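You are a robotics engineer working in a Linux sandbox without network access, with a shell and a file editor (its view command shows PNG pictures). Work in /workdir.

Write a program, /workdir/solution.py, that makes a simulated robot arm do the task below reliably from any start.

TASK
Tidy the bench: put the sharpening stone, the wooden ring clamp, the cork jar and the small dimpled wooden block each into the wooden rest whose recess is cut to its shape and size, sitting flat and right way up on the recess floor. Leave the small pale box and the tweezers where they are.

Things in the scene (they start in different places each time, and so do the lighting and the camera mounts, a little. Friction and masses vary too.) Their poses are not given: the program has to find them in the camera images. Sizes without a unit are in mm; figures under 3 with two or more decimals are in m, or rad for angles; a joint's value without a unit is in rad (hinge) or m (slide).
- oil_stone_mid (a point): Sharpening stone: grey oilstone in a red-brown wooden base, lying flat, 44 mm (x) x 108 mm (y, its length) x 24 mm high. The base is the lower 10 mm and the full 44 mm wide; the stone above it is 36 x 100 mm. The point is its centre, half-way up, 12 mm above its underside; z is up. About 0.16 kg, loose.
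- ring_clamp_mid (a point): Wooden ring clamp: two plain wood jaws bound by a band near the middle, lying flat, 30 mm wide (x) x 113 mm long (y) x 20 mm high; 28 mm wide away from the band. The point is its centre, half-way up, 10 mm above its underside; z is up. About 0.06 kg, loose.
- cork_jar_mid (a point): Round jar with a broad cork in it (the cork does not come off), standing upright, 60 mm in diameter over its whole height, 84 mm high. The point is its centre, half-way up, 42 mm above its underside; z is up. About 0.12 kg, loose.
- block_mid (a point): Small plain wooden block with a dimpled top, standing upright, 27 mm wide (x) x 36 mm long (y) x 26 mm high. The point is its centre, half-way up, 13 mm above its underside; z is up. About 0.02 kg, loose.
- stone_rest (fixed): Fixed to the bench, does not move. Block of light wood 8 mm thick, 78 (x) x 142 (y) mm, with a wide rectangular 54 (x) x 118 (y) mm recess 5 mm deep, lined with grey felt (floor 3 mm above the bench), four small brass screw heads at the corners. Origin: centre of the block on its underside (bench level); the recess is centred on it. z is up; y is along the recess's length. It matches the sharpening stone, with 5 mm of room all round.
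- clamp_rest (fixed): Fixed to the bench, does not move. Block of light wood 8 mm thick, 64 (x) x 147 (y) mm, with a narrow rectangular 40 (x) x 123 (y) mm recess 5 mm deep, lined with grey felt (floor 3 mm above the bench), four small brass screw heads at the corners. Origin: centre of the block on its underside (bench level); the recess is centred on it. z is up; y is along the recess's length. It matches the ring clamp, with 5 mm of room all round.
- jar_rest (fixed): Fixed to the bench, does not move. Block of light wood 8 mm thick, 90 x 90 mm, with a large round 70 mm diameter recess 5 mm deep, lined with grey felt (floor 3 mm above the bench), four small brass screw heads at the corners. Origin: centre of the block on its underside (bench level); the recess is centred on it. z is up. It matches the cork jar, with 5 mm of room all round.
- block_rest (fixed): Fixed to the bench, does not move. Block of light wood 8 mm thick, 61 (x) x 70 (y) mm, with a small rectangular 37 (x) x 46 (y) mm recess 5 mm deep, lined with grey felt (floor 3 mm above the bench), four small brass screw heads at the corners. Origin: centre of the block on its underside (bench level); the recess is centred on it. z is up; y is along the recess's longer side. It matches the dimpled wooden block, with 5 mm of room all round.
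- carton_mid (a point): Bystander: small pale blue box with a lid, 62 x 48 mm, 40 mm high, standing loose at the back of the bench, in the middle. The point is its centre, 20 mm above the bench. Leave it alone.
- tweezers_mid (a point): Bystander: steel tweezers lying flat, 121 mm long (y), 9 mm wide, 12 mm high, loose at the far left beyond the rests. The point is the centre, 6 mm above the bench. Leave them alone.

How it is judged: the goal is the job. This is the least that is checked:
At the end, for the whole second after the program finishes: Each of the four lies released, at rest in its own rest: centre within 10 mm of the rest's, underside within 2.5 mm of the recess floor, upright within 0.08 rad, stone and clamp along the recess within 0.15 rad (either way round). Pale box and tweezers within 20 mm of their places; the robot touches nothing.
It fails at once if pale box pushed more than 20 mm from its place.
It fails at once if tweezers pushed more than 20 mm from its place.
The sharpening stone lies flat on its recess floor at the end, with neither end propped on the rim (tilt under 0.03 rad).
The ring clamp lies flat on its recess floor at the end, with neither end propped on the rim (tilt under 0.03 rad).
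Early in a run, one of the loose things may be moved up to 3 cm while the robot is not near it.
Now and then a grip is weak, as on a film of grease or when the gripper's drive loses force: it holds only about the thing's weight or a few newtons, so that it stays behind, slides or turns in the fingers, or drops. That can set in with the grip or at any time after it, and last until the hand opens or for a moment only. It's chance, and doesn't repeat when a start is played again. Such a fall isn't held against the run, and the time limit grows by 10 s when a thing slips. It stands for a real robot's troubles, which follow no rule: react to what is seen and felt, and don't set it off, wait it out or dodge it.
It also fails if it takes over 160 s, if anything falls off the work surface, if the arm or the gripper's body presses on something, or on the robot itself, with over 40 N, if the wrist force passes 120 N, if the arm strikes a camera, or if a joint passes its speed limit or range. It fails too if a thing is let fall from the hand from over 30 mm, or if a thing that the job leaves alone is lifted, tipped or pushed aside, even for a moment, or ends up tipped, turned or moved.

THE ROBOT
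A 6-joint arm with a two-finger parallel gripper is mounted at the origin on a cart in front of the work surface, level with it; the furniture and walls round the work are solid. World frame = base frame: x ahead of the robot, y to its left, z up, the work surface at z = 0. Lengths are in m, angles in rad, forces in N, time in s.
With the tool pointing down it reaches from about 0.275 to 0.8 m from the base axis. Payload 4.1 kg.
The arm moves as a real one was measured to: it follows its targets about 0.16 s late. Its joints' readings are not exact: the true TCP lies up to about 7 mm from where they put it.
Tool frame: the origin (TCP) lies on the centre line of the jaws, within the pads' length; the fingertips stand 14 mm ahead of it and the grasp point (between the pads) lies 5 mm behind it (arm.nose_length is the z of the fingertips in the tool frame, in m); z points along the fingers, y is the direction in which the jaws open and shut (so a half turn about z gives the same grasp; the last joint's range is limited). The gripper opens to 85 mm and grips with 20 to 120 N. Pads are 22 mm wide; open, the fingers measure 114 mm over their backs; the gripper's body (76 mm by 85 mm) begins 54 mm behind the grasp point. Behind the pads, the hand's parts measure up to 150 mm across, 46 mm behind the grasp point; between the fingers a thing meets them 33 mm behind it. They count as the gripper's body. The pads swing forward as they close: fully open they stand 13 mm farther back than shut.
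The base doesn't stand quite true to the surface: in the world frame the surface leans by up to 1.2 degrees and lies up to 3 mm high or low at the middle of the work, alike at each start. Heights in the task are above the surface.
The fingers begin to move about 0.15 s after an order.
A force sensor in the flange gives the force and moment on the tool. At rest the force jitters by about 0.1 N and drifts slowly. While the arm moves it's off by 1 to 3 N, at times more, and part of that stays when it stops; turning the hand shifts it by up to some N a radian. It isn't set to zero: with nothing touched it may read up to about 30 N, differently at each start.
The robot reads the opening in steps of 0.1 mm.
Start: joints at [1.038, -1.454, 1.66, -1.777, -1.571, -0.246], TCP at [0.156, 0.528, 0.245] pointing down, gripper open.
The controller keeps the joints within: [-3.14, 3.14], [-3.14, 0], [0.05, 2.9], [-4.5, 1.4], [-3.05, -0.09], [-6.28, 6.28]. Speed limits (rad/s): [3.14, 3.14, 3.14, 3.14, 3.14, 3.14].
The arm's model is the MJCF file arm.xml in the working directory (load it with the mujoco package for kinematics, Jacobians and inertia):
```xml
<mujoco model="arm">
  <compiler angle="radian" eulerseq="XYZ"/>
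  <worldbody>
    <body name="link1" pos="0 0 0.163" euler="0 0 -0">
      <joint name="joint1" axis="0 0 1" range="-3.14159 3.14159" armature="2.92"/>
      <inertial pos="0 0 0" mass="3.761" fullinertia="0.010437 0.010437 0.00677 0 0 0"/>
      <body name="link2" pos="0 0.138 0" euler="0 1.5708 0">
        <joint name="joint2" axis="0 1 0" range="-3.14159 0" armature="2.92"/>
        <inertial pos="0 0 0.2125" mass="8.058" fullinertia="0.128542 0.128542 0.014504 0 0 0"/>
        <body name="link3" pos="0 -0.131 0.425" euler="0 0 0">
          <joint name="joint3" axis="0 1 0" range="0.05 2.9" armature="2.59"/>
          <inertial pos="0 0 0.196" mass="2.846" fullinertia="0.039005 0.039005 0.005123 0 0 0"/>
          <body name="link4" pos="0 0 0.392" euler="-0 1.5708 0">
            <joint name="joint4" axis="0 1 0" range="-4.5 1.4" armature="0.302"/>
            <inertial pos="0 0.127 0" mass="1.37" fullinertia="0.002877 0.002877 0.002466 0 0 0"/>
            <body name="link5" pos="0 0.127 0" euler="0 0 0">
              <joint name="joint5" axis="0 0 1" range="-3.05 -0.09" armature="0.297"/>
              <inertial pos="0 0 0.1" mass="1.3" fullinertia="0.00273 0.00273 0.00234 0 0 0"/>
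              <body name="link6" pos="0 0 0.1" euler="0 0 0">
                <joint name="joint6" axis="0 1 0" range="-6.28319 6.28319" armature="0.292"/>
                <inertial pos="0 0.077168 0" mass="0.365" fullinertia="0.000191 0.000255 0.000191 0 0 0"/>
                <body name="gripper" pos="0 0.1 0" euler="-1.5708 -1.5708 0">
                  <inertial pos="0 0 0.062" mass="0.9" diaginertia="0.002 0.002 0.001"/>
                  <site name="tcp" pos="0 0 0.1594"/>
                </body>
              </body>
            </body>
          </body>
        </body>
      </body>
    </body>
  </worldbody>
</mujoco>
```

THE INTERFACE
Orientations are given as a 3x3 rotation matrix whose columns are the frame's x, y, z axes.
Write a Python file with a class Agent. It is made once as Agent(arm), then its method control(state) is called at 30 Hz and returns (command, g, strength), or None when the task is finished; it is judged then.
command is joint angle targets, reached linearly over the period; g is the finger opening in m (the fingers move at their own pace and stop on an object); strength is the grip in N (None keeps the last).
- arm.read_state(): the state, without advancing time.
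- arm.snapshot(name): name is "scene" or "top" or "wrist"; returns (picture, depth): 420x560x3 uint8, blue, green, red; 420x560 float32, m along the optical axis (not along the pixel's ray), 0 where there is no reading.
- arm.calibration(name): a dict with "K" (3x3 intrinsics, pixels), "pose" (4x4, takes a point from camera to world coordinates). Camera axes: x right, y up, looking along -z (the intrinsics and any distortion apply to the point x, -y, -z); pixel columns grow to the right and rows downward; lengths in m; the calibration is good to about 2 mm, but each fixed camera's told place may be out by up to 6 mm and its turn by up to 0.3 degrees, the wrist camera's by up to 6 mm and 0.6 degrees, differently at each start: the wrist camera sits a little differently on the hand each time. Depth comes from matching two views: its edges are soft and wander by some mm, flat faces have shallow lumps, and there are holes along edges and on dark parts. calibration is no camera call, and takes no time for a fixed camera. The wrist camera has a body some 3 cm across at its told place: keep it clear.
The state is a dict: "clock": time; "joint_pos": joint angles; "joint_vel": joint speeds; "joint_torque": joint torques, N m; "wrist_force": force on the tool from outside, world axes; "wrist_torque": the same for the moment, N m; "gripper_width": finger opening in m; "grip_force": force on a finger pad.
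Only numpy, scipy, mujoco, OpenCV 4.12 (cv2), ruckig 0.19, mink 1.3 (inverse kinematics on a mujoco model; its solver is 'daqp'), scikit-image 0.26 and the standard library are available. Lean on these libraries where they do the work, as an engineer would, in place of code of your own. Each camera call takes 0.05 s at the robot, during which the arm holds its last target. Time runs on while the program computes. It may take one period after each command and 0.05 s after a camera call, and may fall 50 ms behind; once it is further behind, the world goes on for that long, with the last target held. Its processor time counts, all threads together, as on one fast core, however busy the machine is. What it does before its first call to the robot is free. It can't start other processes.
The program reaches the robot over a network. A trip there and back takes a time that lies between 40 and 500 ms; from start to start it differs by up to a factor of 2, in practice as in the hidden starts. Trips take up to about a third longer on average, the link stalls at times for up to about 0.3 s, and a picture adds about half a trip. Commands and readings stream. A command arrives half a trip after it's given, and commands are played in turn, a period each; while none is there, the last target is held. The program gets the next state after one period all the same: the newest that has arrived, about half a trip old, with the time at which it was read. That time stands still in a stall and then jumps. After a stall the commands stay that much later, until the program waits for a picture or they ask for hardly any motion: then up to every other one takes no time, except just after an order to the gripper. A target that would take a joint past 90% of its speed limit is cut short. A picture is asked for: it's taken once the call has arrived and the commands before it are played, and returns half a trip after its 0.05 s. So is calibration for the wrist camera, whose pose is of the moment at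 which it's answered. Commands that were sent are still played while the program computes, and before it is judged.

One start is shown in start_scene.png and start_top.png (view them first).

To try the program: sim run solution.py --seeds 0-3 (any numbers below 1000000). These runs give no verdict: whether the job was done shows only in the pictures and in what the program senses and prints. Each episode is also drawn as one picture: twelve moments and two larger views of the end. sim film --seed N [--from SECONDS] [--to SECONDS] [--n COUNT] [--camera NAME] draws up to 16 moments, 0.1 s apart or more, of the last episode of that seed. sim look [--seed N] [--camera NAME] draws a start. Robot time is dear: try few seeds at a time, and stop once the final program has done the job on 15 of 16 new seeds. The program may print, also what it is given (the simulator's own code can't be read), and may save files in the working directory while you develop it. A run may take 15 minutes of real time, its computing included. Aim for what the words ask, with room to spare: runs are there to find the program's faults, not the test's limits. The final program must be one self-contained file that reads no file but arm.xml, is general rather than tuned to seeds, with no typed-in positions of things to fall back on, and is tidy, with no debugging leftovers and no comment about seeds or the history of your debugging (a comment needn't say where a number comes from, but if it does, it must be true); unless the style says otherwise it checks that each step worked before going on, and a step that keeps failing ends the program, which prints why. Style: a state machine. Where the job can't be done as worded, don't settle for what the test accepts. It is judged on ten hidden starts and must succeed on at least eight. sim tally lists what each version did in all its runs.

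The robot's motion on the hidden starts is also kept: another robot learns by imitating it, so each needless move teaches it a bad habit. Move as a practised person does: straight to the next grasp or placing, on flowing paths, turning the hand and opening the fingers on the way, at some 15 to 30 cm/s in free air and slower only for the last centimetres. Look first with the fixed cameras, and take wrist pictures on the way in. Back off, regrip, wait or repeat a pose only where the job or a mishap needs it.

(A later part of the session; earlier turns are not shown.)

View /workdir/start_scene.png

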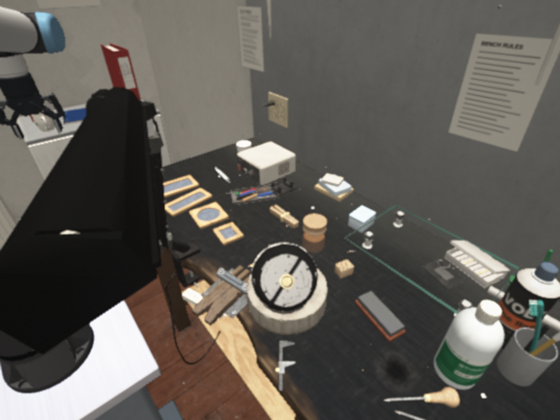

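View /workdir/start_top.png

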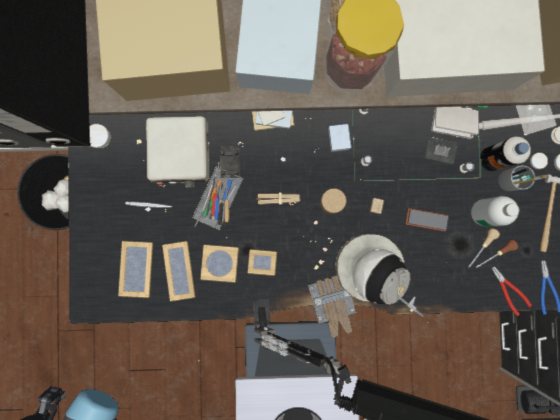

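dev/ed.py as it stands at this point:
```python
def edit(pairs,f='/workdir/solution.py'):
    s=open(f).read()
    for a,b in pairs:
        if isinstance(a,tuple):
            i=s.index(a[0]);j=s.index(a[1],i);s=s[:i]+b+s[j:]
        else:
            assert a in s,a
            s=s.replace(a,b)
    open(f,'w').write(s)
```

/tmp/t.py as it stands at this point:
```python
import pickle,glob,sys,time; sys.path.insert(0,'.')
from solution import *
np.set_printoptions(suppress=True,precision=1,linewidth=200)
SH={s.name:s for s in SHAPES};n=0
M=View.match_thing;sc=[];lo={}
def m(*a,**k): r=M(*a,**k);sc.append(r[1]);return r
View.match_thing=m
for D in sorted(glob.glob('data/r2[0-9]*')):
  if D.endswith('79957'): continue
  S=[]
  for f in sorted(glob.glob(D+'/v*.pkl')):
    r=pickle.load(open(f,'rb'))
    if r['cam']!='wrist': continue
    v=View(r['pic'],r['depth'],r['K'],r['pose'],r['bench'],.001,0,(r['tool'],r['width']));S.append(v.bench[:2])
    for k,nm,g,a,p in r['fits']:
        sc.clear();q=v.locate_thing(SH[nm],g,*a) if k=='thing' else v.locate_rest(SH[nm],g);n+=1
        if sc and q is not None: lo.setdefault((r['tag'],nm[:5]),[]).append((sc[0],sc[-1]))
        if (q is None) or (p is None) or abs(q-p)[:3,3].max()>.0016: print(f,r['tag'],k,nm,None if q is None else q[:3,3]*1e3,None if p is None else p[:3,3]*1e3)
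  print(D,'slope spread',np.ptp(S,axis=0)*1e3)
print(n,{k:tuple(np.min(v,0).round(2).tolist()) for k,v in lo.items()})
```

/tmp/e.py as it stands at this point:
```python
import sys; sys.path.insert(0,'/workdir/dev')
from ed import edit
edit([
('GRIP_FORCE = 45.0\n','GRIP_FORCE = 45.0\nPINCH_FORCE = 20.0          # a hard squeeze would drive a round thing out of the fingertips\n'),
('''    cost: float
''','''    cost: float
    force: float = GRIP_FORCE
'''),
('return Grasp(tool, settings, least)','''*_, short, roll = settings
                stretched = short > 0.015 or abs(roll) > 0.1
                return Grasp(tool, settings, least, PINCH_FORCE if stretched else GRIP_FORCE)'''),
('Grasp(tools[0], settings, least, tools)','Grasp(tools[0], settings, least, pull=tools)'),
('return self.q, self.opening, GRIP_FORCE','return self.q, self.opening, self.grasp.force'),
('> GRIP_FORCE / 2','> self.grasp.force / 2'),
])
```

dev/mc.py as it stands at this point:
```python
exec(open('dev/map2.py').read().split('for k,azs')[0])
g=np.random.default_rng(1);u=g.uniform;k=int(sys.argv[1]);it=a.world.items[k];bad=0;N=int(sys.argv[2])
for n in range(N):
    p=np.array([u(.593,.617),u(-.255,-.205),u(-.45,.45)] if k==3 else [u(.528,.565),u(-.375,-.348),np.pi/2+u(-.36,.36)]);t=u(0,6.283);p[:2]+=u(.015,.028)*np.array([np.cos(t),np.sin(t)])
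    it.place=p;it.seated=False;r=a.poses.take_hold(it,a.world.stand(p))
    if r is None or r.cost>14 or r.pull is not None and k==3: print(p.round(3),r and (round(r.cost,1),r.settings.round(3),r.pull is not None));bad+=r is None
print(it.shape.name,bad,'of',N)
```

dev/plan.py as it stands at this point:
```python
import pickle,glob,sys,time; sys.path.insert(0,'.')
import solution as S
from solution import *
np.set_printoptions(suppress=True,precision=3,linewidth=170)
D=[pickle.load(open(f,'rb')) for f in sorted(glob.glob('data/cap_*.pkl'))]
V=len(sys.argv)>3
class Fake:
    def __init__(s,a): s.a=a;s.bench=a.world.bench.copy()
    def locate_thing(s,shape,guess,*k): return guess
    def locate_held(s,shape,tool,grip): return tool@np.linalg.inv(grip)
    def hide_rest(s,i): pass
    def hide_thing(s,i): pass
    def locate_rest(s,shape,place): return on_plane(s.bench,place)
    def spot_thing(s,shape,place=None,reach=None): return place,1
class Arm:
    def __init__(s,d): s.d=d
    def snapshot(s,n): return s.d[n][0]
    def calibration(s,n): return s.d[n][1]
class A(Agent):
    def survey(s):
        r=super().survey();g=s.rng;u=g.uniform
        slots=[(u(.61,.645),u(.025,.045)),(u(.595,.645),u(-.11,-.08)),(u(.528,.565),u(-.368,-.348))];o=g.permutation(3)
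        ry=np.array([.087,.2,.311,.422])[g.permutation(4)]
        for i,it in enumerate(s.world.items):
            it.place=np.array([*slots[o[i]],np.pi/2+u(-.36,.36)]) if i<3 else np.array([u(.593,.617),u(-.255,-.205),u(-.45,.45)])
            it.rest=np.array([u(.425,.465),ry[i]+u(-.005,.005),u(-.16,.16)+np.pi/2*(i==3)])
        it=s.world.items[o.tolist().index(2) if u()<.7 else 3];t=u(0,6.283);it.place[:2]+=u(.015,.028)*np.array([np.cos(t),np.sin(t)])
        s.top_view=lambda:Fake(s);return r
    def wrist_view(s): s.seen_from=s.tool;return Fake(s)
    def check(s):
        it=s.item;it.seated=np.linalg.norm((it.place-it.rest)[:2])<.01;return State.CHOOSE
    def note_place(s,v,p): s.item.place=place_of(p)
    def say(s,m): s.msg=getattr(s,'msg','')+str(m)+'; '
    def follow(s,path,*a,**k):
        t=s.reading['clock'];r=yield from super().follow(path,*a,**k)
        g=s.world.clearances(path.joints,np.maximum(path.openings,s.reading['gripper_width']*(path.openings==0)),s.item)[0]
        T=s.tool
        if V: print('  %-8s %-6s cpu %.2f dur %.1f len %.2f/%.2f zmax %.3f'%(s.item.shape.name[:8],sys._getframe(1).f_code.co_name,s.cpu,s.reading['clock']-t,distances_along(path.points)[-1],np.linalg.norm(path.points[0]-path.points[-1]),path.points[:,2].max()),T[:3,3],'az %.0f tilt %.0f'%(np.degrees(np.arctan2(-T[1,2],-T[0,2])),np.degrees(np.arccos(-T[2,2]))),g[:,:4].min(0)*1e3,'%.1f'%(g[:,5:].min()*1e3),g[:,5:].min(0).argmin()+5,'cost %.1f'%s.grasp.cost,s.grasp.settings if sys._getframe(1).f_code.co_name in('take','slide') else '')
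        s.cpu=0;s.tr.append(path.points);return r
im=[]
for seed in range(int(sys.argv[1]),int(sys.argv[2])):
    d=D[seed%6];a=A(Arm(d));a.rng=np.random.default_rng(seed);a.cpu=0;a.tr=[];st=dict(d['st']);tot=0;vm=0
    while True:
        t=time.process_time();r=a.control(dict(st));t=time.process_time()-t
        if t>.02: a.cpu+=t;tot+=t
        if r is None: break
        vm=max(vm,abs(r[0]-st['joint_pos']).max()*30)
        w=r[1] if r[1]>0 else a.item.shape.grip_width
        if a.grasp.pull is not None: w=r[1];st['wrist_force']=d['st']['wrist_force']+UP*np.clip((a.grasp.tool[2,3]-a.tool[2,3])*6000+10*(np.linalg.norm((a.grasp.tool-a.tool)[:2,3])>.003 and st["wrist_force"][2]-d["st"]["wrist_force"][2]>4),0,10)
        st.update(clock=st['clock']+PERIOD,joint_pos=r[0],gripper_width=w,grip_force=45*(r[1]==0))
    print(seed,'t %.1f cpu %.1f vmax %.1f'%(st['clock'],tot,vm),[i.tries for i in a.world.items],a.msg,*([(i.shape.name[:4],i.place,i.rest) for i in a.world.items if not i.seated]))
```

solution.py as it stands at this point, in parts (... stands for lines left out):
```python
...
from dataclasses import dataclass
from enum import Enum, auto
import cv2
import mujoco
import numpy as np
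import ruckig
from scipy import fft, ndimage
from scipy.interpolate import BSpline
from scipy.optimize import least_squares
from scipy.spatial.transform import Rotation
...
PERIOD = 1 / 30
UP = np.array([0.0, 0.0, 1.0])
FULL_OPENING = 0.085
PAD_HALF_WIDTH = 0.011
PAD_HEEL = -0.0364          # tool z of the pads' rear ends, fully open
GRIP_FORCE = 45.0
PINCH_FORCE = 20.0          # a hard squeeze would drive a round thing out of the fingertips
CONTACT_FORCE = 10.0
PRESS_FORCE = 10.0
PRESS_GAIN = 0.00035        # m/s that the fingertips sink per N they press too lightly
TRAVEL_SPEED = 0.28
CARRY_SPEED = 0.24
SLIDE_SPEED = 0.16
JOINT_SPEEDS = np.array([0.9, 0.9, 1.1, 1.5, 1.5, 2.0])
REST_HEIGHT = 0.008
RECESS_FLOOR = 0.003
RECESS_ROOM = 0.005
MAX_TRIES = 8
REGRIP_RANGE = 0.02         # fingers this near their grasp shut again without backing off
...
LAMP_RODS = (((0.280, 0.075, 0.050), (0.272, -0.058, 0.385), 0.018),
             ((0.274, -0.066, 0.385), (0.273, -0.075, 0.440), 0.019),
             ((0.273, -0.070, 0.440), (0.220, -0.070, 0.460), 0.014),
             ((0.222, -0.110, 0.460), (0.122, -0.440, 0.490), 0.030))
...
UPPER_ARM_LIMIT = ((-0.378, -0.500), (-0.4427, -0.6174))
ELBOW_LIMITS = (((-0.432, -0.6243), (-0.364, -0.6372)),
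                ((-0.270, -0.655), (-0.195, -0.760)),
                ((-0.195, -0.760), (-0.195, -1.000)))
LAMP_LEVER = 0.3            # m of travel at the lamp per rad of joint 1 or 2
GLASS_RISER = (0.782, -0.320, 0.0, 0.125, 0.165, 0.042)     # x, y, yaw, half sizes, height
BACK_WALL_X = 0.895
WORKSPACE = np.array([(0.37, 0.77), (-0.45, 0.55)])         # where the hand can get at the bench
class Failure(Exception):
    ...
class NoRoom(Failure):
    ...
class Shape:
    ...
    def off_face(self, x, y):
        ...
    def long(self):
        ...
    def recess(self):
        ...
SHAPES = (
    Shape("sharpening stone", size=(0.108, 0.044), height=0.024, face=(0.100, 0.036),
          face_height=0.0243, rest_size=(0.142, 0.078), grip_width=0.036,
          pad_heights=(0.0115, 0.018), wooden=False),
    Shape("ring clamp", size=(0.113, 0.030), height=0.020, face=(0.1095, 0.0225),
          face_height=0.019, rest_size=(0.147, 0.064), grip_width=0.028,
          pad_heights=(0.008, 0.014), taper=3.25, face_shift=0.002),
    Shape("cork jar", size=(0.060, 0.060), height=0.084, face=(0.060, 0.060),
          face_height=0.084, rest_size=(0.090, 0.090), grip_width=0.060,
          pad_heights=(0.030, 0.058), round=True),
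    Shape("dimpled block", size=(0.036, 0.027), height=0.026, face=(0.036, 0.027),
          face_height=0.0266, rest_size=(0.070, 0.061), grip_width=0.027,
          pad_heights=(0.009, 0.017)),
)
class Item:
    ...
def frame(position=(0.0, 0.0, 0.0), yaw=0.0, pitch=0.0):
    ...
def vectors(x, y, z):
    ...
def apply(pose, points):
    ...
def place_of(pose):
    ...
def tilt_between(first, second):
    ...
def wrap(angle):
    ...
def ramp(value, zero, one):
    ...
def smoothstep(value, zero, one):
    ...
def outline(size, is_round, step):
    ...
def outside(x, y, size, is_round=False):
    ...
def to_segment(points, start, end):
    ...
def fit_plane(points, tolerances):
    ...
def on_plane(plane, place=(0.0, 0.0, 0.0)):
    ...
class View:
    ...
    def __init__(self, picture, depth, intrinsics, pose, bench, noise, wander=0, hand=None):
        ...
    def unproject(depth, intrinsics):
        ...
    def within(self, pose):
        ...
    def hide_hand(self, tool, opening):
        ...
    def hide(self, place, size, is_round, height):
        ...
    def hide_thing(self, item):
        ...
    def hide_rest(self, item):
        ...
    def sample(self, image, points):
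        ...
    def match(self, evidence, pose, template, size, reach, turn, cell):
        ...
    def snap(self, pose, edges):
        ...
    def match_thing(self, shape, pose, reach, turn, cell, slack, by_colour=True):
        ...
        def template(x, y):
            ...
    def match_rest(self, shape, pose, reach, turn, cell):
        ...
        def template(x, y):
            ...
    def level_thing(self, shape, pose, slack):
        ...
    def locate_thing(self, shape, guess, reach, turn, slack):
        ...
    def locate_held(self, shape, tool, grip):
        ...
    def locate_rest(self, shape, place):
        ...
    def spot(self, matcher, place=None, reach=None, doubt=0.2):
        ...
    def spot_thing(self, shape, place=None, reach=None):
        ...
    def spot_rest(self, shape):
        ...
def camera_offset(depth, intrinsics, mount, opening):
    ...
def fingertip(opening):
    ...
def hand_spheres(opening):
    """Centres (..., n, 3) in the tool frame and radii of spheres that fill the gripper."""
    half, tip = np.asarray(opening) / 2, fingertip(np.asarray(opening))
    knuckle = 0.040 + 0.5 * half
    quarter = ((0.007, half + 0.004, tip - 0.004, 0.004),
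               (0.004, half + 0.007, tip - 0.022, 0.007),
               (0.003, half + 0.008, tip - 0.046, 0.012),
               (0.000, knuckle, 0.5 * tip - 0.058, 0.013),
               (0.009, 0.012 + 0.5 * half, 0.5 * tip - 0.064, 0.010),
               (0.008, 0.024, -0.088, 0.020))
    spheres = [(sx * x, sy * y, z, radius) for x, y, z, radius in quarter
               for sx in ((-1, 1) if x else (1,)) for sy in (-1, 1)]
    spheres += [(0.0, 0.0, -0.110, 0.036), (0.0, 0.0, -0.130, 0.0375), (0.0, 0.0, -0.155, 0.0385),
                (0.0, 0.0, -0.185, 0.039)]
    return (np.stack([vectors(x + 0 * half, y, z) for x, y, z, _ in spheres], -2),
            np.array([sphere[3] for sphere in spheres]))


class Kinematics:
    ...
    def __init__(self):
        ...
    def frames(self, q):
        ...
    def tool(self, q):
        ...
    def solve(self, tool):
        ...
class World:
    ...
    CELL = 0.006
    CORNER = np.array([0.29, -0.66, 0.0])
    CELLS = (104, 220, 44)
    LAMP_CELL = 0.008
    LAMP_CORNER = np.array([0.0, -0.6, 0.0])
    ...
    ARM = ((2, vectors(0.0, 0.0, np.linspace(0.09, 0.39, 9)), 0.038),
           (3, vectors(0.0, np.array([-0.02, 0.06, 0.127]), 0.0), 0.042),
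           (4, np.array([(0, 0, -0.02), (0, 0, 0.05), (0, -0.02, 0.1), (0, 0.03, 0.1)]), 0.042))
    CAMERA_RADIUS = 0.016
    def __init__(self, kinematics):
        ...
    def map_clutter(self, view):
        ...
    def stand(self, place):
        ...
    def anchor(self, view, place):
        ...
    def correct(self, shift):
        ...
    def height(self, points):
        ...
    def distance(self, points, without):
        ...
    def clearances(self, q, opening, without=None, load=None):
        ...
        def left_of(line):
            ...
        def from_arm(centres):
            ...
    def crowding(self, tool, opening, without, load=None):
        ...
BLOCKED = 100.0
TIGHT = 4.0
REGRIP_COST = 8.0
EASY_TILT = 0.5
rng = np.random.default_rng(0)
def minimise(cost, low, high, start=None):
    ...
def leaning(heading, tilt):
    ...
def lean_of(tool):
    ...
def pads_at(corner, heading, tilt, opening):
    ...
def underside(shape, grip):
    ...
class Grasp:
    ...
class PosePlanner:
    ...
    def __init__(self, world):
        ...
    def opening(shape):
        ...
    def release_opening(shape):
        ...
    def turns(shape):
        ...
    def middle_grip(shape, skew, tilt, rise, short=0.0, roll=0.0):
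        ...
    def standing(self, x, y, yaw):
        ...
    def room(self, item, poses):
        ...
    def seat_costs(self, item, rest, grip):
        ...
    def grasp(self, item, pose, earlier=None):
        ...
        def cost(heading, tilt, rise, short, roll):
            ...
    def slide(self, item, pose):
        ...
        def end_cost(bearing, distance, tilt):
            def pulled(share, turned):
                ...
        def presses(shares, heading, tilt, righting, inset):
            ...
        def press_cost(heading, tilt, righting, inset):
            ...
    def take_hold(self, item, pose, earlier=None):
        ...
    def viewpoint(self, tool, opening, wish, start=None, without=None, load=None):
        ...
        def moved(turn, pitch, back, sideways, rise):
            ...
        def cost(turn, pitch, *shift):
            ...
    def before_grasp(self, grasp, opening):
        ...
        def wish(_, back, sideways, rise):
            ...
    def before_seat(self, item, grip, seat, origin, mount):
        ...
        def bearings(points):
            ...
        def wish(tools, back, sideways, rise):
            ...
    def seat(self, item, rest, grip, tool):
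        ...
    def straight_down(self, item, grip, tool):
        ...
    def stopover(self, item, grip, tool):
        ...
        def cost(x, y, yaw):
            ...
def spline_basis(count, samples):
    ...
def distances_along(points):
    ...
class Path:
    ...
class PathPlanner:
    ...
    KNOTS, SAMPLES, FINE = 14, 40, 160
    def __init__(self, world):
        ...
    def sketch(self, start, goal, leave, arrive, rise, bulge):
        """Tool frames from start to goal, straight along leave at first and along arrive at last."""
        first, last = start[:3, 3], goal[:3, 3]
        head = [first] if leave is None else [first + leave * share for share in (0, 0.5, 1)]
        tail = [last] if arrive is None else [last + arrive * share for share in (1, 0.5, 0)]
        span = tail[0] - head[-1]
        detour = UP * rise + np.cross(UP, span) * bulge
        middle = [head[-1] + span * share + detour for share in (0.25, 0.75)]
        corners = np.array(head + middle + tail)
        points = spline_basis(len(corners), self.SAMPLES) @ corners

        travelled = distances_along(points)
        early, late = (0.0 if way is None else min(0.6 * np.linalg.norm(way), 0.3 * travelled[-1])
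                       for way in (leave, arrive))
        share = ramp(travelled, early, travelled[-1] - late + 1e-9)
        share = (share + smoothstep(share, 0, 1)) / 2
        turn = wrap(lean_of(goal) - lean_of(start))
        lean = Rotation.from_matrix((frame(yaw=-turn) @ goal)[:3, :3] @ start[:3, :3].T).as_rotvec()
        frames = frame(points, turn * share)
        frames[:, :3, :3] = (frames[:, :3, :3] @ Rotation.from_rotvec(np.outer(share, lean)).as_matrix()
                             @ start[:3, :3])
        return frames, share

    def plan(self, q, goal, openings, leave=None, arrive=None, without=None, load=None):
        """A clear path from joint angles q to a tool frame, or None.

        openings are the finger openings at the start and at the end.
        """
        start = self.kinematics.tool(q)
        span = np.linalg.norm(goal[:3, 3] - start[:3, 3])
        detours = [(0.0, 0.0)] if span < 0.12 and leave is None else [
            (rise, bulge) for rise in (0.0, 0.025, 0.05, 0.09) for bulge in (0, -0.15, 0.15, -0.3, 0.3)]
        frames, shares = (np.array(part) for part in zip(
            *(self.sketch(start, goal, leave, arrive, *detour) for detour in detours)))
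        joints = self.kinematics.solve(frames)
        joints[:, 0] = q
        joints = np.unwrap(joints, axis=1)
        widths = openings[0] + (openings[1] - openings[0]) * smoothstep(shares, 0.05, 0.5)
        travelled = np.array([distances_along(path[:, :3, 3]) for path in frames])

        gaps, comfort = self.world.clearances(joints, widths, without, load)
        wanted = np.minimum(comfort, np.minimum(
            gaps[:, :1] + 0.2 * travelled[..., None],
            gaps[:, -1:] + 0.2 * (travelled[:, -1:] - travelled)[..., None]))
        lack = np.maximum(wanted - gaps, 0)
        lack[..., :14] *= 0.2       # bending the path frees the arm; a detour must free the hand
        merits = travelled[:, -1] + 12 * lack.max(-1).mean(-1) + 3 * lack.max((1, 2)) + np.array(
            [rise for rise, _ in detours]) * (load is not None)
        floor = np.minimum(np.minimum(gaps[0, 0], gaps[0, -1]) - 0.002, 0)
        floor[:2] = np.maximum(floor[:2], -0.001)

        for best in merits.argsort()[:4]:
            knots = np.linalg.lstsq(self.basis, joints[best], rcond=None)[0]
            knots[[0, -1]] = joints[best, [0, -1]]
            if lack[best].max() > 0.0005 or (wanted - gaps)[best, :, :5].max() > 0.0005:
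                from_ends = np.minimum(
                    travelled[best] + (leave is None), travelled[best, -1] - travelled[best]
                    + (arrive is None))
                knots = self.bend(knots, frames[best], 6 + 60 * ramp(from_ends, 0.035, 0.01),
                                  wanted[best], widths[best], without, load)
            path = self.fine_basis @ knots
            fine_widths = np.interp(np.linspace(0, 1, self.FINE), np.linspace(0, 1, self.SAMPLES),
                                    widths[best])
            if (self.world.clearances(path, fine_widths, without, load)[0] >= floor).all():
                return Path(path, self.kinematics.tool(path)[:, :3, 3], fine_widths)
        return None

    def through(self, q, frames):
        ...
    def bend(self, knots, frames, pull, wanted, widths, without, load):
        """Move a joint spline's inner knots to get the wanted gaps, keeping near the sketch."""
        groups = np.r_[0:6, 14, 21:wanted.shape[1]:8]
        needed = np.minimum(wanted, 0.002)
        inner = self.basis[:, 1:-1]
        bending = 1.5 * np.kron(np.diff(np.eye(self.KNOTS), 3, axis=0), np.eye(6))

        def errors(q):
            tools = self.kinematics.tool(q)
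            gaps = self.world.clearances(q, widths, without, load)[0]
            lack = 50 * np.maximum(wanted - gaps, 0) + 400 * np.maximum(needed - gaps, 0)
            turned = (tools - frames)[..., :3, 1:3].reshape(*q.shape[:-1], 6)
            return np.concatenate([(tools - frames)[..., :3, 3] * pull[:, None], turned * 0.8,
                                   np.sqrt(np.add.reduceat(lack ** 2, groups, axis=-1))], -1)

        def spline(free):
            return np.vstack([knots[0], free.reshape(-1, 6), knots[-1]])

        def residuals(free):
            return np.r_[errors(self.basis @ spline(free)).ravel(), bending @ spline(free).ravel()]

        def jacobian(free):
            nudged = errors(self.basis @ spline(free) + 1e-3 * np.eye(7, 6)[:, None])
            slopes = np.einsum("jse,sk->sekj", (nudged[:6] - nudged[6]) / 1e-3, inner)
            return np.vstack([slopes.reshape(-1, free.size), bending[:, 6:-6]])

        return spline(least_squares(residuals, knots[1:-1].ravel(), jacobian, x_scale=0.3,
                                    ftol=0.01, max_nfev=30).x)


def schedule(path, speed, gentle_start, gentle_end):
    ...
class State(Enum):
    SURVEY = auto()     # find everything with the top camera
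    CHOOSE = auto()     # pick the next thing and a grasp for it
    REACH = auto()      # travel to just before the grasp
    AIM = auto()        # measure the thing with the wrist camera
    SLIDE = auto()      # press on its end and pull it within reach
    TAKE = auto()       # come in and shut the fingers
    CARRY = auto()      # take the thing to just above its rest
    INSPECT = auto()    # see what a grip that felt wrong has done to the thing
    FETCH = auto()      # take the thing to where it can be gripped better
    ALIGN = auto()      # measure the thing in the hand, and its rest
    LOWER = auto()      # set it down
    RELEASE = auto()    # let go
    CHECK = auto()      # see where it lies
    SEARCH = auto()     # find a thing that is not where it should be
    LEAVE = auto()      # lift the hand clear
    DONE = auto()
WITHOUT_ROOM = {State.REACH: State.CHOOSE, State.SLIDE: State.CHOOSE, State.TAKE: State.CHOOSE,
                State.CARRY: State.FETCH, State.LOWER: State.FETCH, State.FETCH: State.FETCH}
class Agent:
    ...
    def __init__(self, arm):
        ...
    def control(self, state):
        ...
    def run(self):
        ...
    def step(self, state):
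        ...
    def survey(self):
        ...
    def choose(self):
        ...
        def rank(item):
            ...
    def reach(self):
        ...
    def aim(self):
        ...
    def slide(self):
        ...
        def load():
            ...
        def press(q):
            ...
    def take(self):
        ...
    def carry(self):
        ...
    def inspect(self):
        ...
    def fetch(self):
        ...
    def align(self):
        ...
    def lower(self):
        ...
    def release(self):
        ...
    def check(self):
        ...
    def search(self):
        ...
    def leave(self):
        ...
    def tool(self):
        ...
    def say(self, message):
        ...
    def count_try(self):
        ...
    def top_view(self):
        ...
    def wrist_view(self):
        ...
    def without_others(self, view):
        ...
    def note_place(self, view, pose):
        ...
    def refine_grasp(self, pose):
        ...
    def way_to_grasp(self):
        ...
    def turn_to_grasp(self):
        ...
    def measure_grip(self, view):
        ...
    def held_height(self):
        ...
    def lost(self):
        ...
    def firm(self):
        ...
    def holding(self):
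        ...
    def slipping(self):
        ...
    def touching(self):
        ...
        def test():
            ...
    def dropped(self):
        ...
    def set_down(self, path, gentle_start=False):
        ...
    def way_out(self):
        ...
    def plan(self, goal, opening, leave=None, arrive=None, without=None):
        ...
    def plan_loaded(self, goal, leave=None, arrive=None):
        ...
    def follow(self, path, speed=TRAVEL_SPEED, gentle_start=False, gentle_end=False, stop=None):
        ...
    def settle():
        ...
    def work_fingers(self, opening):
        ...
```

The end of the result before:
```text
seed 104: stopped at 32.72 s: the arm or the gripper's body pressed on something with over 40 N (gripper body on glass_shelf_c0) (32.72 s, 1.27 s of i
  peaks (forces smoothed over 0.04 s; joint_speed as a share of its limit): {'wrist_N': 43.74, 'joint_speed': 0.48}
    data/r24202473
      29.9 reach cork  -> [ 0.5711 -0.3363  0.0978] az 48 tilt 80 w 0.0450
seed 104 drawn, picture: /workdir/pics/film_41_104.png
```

```bash
cd /workdir && ls data/r24202473; tail -12 data/o.txt | cut -c1-160; sim film --seed 104 --from 31.8 --to 32.7 --n 4 --camera top | tail -1; cat dev/glass.py
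```

```text
v000.pkl
v001.pkl
v002.pkl
v003.pkl
v004.pkl
v005.pkl
v006.pkl
v007.pkl
v008.pkl
v009.pkl
v010.pkl
v011.pkl
v012.pkl
      20.3 reach dimpl -> [ 0.6364 -0.211   0.0913] az 8 tilt 42 w 0.0620
          aim dimpl d [-2.  -5.3 -0.2] yaw -0.056 tilt 0.018 [ 0.6104 -0.2191 -0.2126]
      23.3 take dimpl -> [ 0.6082 -0.2193  0.0306] az 6 tilt 44 w 0.0620 cost 2.7 [ 0.1084  0.7698  0.0138 -0.0041  0.    ]
      25.1 carry dimpl -> [0.4671 0.1046 0.0609] az 85 tilt 41 w 0.0265
          align rest d [-1.64 -0.22 -0.02] z 0.0001
          align dimpl d [ 1.5 -0.6  0.4] yaw -0.255 tilt 0.033 [0.4682 0.1084 1.225 ]
      28.0 set_down dimpl -> [0.459  0.0797 0.0351] az 103 tilt 43 w 0.0265
          check dimpl d [ 0.6 -0.8  2.9] yaw -0.000 tilt 0.010 [0.4593 0.0831 1.5543]
      29.9 s  the dimpled block is in its rest
      29.9 reach cork  -> [ 0.5711 -0.3363  0.0978] az 48 tilt 80 w 0.0450
seed 104 drawn, picture: /workdir/pics/film_41_104.png
1 run
picture: /workdir/pics/part_7_104.png

_A2=Agent
class Agent(_A2):
    def leave(s):
        yield from super().leave()
        K=s.kinematics
        def post(p,q1,q2,x0):
            def r(x):
                T=K.tool(np.r_[q1,q2,x]);return np.r_[T[:3,3]-p,T[2,1]*.1]
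            return np.r_[q1,q2,least_squares(r,x0).x]
        for p,q1,q2,w in [((.53,-.325),-.425,-.61,.085),((.565,-.31),-.425,-.61,.085),((.56,-.31),-.385,-.56,.085),((.56,-.31),-.385,-.56,.036),((.617,-.235),-.41,-.6,.055)]:
            x=np.array([1.,-1.,-2.45,2.65]);zs=np.linspace(.05,.015,5)
            T=K.tool(post([*p,.058],q1,q2,x));yield from s.follow(s.plan(T,w,leave=s.way_out() if p[0]==.53 else None))
            qs=np.unwrap([s.q]+[post([*p,z],q1,q2,x) for z in zs],axis=0)
            for t in np.linspace(0,1,15): s.q=qs[0]+(qs[1]-qs[0])*t;yield
            for _ in range(15): yield
            v=s.wrist_view();bz=v.bench@(*p,1);f0=s.reading['wrist_force'].copy()
            for t in np.linspace(0,4,260):
                s.q=np.array([np.interp(t,range(5),k) for k in qs[1:].T]);yield
                if np.linalg.norm(s.reading['wrist_force']-f0)>3: break
            q=s.reading['joint_pos'];T=K.tool(q);s.world.anchor(v,p);g=s.world.clearances(q,w)[0]
            print('touch',t,T[:3,3],'bench %.4f'%bz,'az %.1f tilt %.1f'%(np.degrees(np.arctan2(-T[1,2],-T[0,2])),np.degrees(np.arccos(-T[2,2]))),s.reading['wrist_force']-f0,'model',g[5:].min(),g[5:].argmin()+5,q.round(4).tolist(),w)
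            a=s.q
            for t in np.linspace(0,1,20): s.q=a+(qs[0]-a)*smoothstep(t,0,1);yield
        return State.DONE
```

```bash
cd /workdir && export OMP_NUM_THREADS=1 OPENBLAS_NUM_THREADS=1; cp solution.py /tmp/old.py; cat > /tmp/e.py <<'E'
import sys; sys.path.insert(0,'/workdir/dev')
from ed import edit
edit([
('''               (0.009, 0.012 + 0.5 * half''','''               (0.000, 0.050 + 0.32 * half, -0.063 - 0.3 * half, 0.012),
               (0.000, 0.053 + 0.17 * half, -0.083 - 0.3 * half, 0.012),
               (0.009, 0.012 + 0.5 * half'''),
('''        floor = np.minimum(np.minimum(gaps[0, 0], gaps[0, -1]) - 0.002, 0)
        floor[:2] = np.maximum(floor[:2], -0.001)
''','''        floor = np.minimum(np.minimum(gaps[0, 0], gaps[0, -1]) - 0.002, 0.004)
        floor[:5] = np.clip(floor[:5], -0.001, 0.0)
'''),
('needed = np.minimum(wanted, 0.002)','needed = np.minimum(wanted, np.where(np.arange(wanted.shape[1]) < 5, 0.002, 0.006))'),
])
E
python /tmp/e.py; cat > /tmp/t.py <<'E'
exec(open('dev/map2.py').read().split('for k,azs')[0])
import solution as S
sys.path.insert(0,'/tmp');import old
np.set_printoptions(suppress=True,precision=1,linewidth=200)
W=a.world;it=W.items[2];it.place=np.array([.525,-.388,0]);it.seated=False;W.items[3].place=np.array([.459,.083,1.55]);W.items[3].rest=W.items[3].place
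for i,y in enumerate((.2,.41,.31)): W.items[i].rest=np.array([.45,y,0]); W.items[i].place=W.items[i].rest if i<2 else it.place
new=S.hand_spheres
for model in old.hand_spheres,new:
  for n in range(6):
    S.hand_spheres=model
    g=a.poses.take_hold(it,W.stand(it.place))
    if g is None: print(None);continue
    q=a.kinematics.solve(frame((.459,.0797,.035))@leaning(1.8,.75));p=a.paths.plan(q,a.poses.before_grasp(g,.085),(.045,.085),leave=np.array([0,.012,.03]))
    if p is None: print('no path');continue
    G0=W.clearances(p.joints,p.openings)[0][30:,5:];S.hand_spheres=new;G=W.clearances(p.joints,p.openings)[0][30:,5:];k,j=np.unravel_index(G.argmin(),G.shape)
    print('%.1f'%g.cost,g.settings*[57,57,1e3,1e3,57],'gap planned %.1f new %.1f at'%(G0.min()*1e3,G.min()*1e3),k+30,j-17,p.points[k+30]*1e3)
E
python /tmp/t.py
```

```text
20.3 [ 51.4  84.3  51.2  22.  -30.1] gap planned 10.8 new -5.3 at 154 16 [ 551.9 -267.7   65.5]
18.6 [ 51.3  84.3  51.5  19.5 -29.6] gap planned 12.6 new -5.2 at 154 16 [ 551.5 -268.2   64.9]
18.4 [ 51.5  85.   56.5  18.8 -30.2] gap planned 12.2 new -5.7 at 154 16 [ 552.2 -267.2   64.3]
18.7 [ 51.8  85.   54.5  18.9 -30.2] gap planned 12.1 new -5.1 at 154 16 [ 551.9 -267.7   65.6]
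18.8 [ 51.5  84.9  56.   20.  -30.1] gap planned 11.9 new -5.5 at 154 16 [ 551.3 -263.3   63.9]
19.0 [ 51.1  84.9  58.   20.5 -30.2] gap planned 13.0 new -4.4 at 154 16 [ 552.8 -270.5   68.1]
22.3 [ 49.7  82.8  51.9  24.6 -29.1] gap planned 17.1 new 17.1 at 146 12 [ 581.8 -221.9   83.4]
19.6 [ 50.6  84.1  56.5  21.9 -29.5] gap planned 16.8 new 16.8 at 143 12 [ 579.5 -211.9   84. ]
18.4 [ 51.6  84.9  55.7  18.8 -29.2] gap planned 15.9 new 15.9 at 143 12 [ 579.1 -208.1   82.1]
18.5 [ 51.3  84.6  54.8  19.5 -29.3] gap planned 6.9 new 6.9 at 156 16 [ 541.6 -288.3   76.2]
19.4 [ 51.4  84.5  52.9  20.9 -30. ] gap planned 16.4 new 16.4 at 123 -17 [ 525.5 -119.9   80.7]
18.9 [ 51.4  83.8  46.9  20.4 -26.1] gap planned 7.6 new 7.6 at 156 16 [ 539.9 -298.6   73.5]
```

```bash
cd /workdir && export OMP_NUM_THREADS=1 OPENBLAS_NUM_THREADS=1; cat >> /tmp/t.py <<'E'
    t=schedule(p,.28,False,False);v=np.linalg.norm(np.diff(p.points,axis=0),axis=1)/np.diff(t)
    if n in(0,3):
        for k in list(range(0,140,14))+list(range(140,159,2)): print('    ',k,p.points[k]*1e3,'v %.2f'%v[k],np.degrees(p.joints[k]),W.clearances(p.joints[k],.085)[0][:3]*1e3)
E
sed -i 's/for model in old.hand_spheres,new/for model in new,/;s/range(6)/range(4)/' /tmp/t.py; python /tmp/t.py
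```

```text
18.9 [ 51.2  84.8  56.3  20.2 -30.2] gap planned 16.8 new 16.8 at 148 12 [ 586.2 -234.1   86. ]
     0 [459.   79.7  35. ] v 0.19 [  15.1  -68.2  125.4 -145.4 -132.9   92.7] [267.1 136.1  49.2]
     14 [459.1  83.5  45.4] v 0.14 [  15.5  -69.5  124.5 -142.2 -132.9   93.8] [272.3 138.3  48.2]
     28 [459.7  84.3  53.2] v 0.09 [  15.5  -70.6  124.5 -141.8 -132.7   93. ] [275.1 138.4  49.2]
     42 [461.3  80.2  59. ] v 0.11 [  15.   -71.3  124.7 -142.2 -132.8   91.6] [274.6 135.7  50.4]
     56 [464.3  69.1  62.9] v 0.18 [  13.9  -71.6  124.8 -142.6 -133.4   90.5] [269.9 129.6  50.8]
     70 [468.9  50.6  66.5] v 0.24 [  12.1  -71.2  124.1 -141.5 -134.9   90.9] [261.  120.5  48.9]
     84 [475.9  22.6  71.1] v 0.28 [   9.6  -69.9  121.6 -136.5 -137.4   93.7] [246.2 107.2  43.4]
     98 [486.8 -18.7  76.1] v 0.28 [   5.7  -67.   116.  -125.6 -140.9   99.1] [221.1  87.1  34.6]
     112 [505.2 -72.1  80.3] v 0.27 [   0.6  -61.3  106.1 -108.2 -144.7  105.8] [183.1  60.3  24.8]
     126 [ 535.9 -129.    82.7] v 0.26 [  -4.6  -52.4   91.6  -87.  -147.8  111.7] [136.8  32.9  17. ]
     140 [ 572.2 -188.4   83.9] v 0.27 [  -9.6  -42.3   74.5  -66.9 -149.8  115.7] [88.3  8.8 12.2]
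     142 [ 576.6 -198.5   84.2] v 0.27 [ -10.4  -40.9   72.   -64.3 -150.   116.2] [80.9  9.6 11.6]
     144 [ 580.5 -209.4   84.6] v 0.27 [ -11.3  -39.5   69.6  -61.8 -150.2  116.7] [73.4 10.  11.1]
     146 [ 583.8 -221.2   85.2] v 0.27 [ -12.3  -38.2   67.1  -59.4 -150.5  117.2] [65.5  9.9 10.5]
     148 [ 586.2 -234.1   86. ] v 0.27 [ -13.4  -36.9   64.8  -57.1 -150.7  117.7] [57.5  9.3  9.9]
     150 [ 587.4 -248.3   87.1] v 0.27 [ -14.5  -35.8   62.7  -55.1 -151.   118.3] [49.3  8.3  9.2]
     152 [ 587.2 -263.8   88.6] v 0.27 [ -15.8  -34.9   60.8  -53.4 -151.4  119.1] [41.  11.7  8.3]
     154 [ 585.3 -280.8   90.6] v 0.28 [ -17.3  -34.2   59.4  -52.2 -151.8  120.1] [32.9 13.6  7.3]
     156 [ 581.2 -299.5   93.2] v 0.29 [ -18.8  -33.9   58.6  -51.5 -152.4  121.4] [24.8 13.7  5.9]
     158 [ 574.8 -319.8   96.7] v 0.30 [ -20.6  -34.    58.4  -51.5 -153.1  122.9] [17.  11.5  4.3]
18.5 [ 51.3  84.4  51.9  19.3 -29. ] gap planned 17.2 new 17.2 at 146 12 [ 583.1 -223.4   84. ]
19.2 [ 51.2  84.2  51.6  20.5 -30.2] gap planned 17.0 new 17.0 at 146 12 [ 579.4 -222.    85. ]
21.4 [ 50.   82.3  43.7  24.1 -25.4] gap planned 16.7 new 16.7 at 144 12 [ 570.  -204.5   77.4]
     0 [459.   79.7  35. ] v 0.20 [  15.1  -68.2  125.4 -145.4 -132.9   92.7] [267.1 136.1  49.2]
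     14 [459.1  83.5  45.4] v 0.14 [  15.5  -69.5  124.5 -142.4 -132.9   93.8] [272.3 138.3  48.2]
     28 [459.7  84.3  53.2] v 0.09 [  15.5  -70.6  124.5 -141.9 -132.6   92.9] [275.1 138.3  49.3]
     42 [461.3  80.1  58.8] v 0.11 [  15.   -71.4  124.8 -142.6 -132.6   91.4] [274.5 135.3  50.8]
     56 [464.2  68.8  62.3] v 0.18 [  13.8  -71.6  125.1 -143.4 -133.2   90.3] [269.6 129.1  51.3]
     70 [468.1  50.1  65.5] v 0.24 [  12.1  -71.2  124.6 -142.7 -134.8   90.6] [260.8 120.2  49.2]
     84 [474.3  21.8  69.8] v 0.28 [   9.6  -69.9  122.3 -137.8 -137.7   93.7] [246.2 107.4  43.1]
     98 [486.2 -19.8  73.8] v 0.28 [   5.8  -66.7  116.3 -126.1 -141.4  100. ] [220.4  87.2  33.3]
     112 [507.9 -73.7  75.2] v 0.25 [   0.4  -60.2  105.1 -107.2 -144.5  108.3] [179.4  59.1  22.5]
     126 [ 537.9 -130.4   73.4] v 0.22 [  -5.3  -50.6   88.9  -84.3 -145.7  116.6] [128.9  29.3  14.4]
     140 [ 564.7 -185.5   75. ] v 0.24 [ -10.6  -40.6   71.1  -63.4 -144.9  122.6] [79.1  9.9 11. ]
     142 [ 567.5 -194.7   76.1] v 0.25 [ -11.5  -39.3   68.7  -60.9 -144.7  123.2] [72.1 10.2 10.8]
     144 [ 570.  -204.5   77.4] v 0.26 [ -12.4  -38.1   66.4  -58.5 -144.7  123.8] [64.9 10.  10.5]
     146 [ 571.9 -215.4   78.9] v 0.26 [ -13.3  -36.9   64.1  -56.3 -144.7  124.4] [57.6  9.4 10.2]
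     148 [ 573.4 -227.5   80.6] v 0.26 [ -14.4  -35.9   62.   -54.4 -144.8  124.9] [50.2  8.1  9.8]
     150 [ 574.2 -241.3   82.3] v 0.27 [ -15.5  -35.    60.3  -53.  -145.1  125.3] [42.8 11.3  9.2]
     152 [ 574.4 -257.3   83.8] v 0.27 [ -16.8  -34.4   59.   -52.1 -145.8  125.6] [35.4 13.4  8.3]
     154 [ 573.8 -275.7   85.1] v 0.28 [ -18.1  -34.    58.3  -52.1 -146.9  125.8] [28.2 14.   7. ]
     156 [ 572.2 -296.9   86.2] v 0.29 [ -19.6  -34.    58.3  -52.9 -148.5  125.9] [21.1 12.8  5.3]
     158 [ 569.4 -321.1   87.4] v 0.31 [ -21.3  -34.3   59.2  -54.9 -150.8  125.8] [14.4  9.5  3.5]
```

```bash
cd /workdir && export OMP_NUM_THREADS=1 OPENBLAS_NUM_THREADS=1; cat > /tmp/e.py <<'E'
import sys; sys.path.insert(0,'/workdir/dev')
from ed import edit
edit([
('''        points = spline_basis(len(corners), self.SAMPLES) @ corners
''','''        points = spline_basis(len(corners), self.FINE) @ corners
        spacing = distances_along(points)       # nearly even, but closer in the bends
        spacing += np.linspace(0, 0.7 * spacing[-1] + 1e-6, self.FINE)
        marks = np.linspace(0, spacing[-1], self.SAMPLES)
        points = np.transpose([np.interp(marks, spacing, axis) for axis in points.T])
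'''),
])
E
python /tmp/e.py; python /tmp/t.py | head -22; python dev/plan.py 100 160 > data/plan.txt; grep -v -E '\[[12, ]*\] all four' data/plan.txt; awk '{t+=$3;c+=$5}END{print t/NR,c/NR,NR}' data/plan.txt
```

```text
18.9 [ 51.2  84.8  56.3  20.2 -30.2] gap planned 12.4 new 12.4 at 102 -17 [ 523.  -125.6   82.6]
     0 [459.   79.7  35. ] v 0.23 [  15.1  -68.2  125.4 -145.4 -132.9   92.7] [267.1 136.1  49.2]
     14 [459.6  84.3  51.8] v 0.10 [  15.4  -70.6  124.8 -142.7 -132.3   92.3] [274.5 137.5  50.3]
     28 [463.2  74.5  62. ] v 0.16 [  14.4  -71.5  124.4 -141.6 -133.    91.3] [272.2 132.4  50.4]
     42 [470.2  49.   67.4] v 0.28 [  11.9  -71.1  123.4 -140.1 -134.8   90.8] [259.6 119.2  49. ]
     56 [479.3  13.9  71.1] v 0.28 [   8.5  -69.6  121.2 -136.7 -137.5   91.9] [240.5 101.7  45.2]
     70 [489.3 -26.5  75.2] v 0.28 [   4.8  -67.1  117.3 -129.7 -141.    95.3] [217.3  82.4  38.4]
     84 [500.6 -70.4  79.5] v 0.27 [   0.9  -63.4  110.9 -118.  -144.8  101.1] [189.6  61.6  29.5]
     98 [ 516.8 -114.1   82.3] v 0.22 [  -3.1  -57.8  101.5 -101.7 -148.   107.9] [157.2  40.7  20.6]
     112 [ 541.6 -151.7   82.3] v 0.20 [  -6.5  -50.3   88.7  -83.1 -149.4  113.8] [122.6  22.9  14.2]
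     126 [ 569.2 -187.    82.6] v 0.21 [  -9.7  -42.1   74.1  -65.8 -149.   117.2] [87.2  9.2 11.3]
     140 [ 581.  -239.1   87.9] v 0.28 [ -14.5  -35.7   61.5  -53.4 -147.9  118.8] [49.   8.9 10.7]
     142 [ 580.7 -248.6   89.1] v 0.28 [ -15.4  -35.    60.1  -52.1 -147.9  119. ] [43.4 11.5 10.6]
     144 [ 580.1 -258.6   90.4] v 0.29 [ -16.3  -34.4   58.8  -51.  -147.9  119.3] [37.8 13.7 10.5]
     146 [ 578.9 -269.1   91.9] v 0.29 [ -17.2  -33.9   57.5  -50.  -147.9  119.5] [32.1 15.6 10.2]
     148 [ 577.5 -279.8   93.3] v 0.29 [ -18.1  -33.4   56.5  -49.1 -148.1  119.8] [26.7 17.   9.9]
     150 [ 575.8 -290.6   94.8] v 0.28 [ -19.   -33.1   55.8  -48.6 -148.4  120.2] [21.8 17.8  9.4]
     152 [ 574. -301.   96.] v 0.27 [ -19.9  -33.    55.4  -48.4 -148.9  120.7] [17.7 17.8  8.6]
     154 [ 572.4 -310.9   97.1] v 0.24 [ -20.6  -33.    55.5  -48.6 -149.8  121.3] [14.6 16.8  7.5]
     156 [ 571.3 -319.8   97.9] v 0.20 [ -21.1  -33.3   56.2  -49.4 -150.9  122.2] [12.8 14.8  6. ]
     158 [ 570.6 -327.4   98.5] v 0.15 [ -21.4  -33.8   57.6  -50.8 -152.5  123.2] [12.6 11.6  4.3]
18.5 [ 51.3  84.4  51.9  19.3 -29. ] gap planned 11.8 new 11.8 at 104 -17 [ 523.9 -131.    80.3]
100 t 31.9 cpu 6.1 vmax 2.0 [1, 1, 1, 1] stopped in LEAVE: there is no clear path; 
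116 t 38.9 cpu 7.9 vmax 2.0 [1, 4, 1, 1] there is no clear path for the ring clamp; all four things are in their rests; 
139 t 30.5 cpu 4.6 vmax 1.6 [1, 1, 1, 1] stopped in LEAVE: there is no clear path; 
146 t 35.1 cpu 5.1 vmax 1.9 [1, 1, 1, 1] stopped in LEAVE: there is no clear path; 
34.44 5.04667 60
```

```bash
cd /workdir && export OMP_NUM_THREADS=1 OPENBLAS_NUM_THREADS=1; cat > dev/rej.sh <<'E'
cp solution.py /tmp/solution.py && sed -i 's/^            if (self.world.clearances(path, fine_widths, without, load)\[0\] >= floor).all():/            G=self.world.clearances(path, fine_widths, without, load)[0];k,j=np.unravel_index((G-floor).argmin(),G.shape)\n            if G[k,j]<floor[j]: print("   REJ",detours[best],k,j,(G[[0,k,-1],j]*1e3).round(1),self.kinematics.tool(path[k])[:3,3], "goal",np.degrees(lean_of(goal)).round(),goal[:3,3],load is not None)\n&/' /tmp/solution.py && sed "s#sys.path.insert(0,'.')#sys.path.insert(0,'/tmp')#" dev/plan.py > /tmp/plan.py && python /tmp/plan.py "$@"
E
bash dev/rej.sh 100 140 | grep -v -E '\[[12, ]*\] all four'
```

```text
   REJ (0.0, 0.0) 159 4 [ 26.9 -10.  -10. ] [0.452 0.433 0.103] goal 37.0 [0.47  0.445 0.107] False
100 t 31.9 cpu 5.5 vmax 2.0 [1, 1, 1, 1] stopped in LEAVE: there is no clear path; 
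   REJ (0.0, -0.3) 159 4 [62.9 -3.8 -3.8] [0.407 0.191 0.058] goal -173.0 [0.407 0.191 0.058] True
   REJ (0.025, -0.3) 159 4 [62.9 -3.8 -3.8] [0.407 0.191 0.058] goal -173.0 [0.407 0.191 0.058] True
   REJ (0.0, -0.15) 159 4 [62.9 -3.8 -3.8] [0.407 0.191 0.058] goal -173.0 [0.407 0.191 0.058] True
   REJ (0.05, -0.3) 159 4 [62.9 -3.8 -3.8] [0.407 0.191 0.058] goal -173.0 [0.407 0.191 0.058] True
116 t 38.9 cpu 7.9 vmax 2.0 [1, 4, 1, 1] there is no clear path for the ring clamp; all four things are in their rests; 
   REJ (0.0, 0.0) 159 4 [ 30.1 -10.  -10. ] [0.445 0.431 0.112] goal 32.0 [0.459 0.44  0.115] False
139 t 30.5 cpu 5.9 vmax 1.6 [1, 1, 1, 1] stopped in LEAVE: there is no clear path;
```

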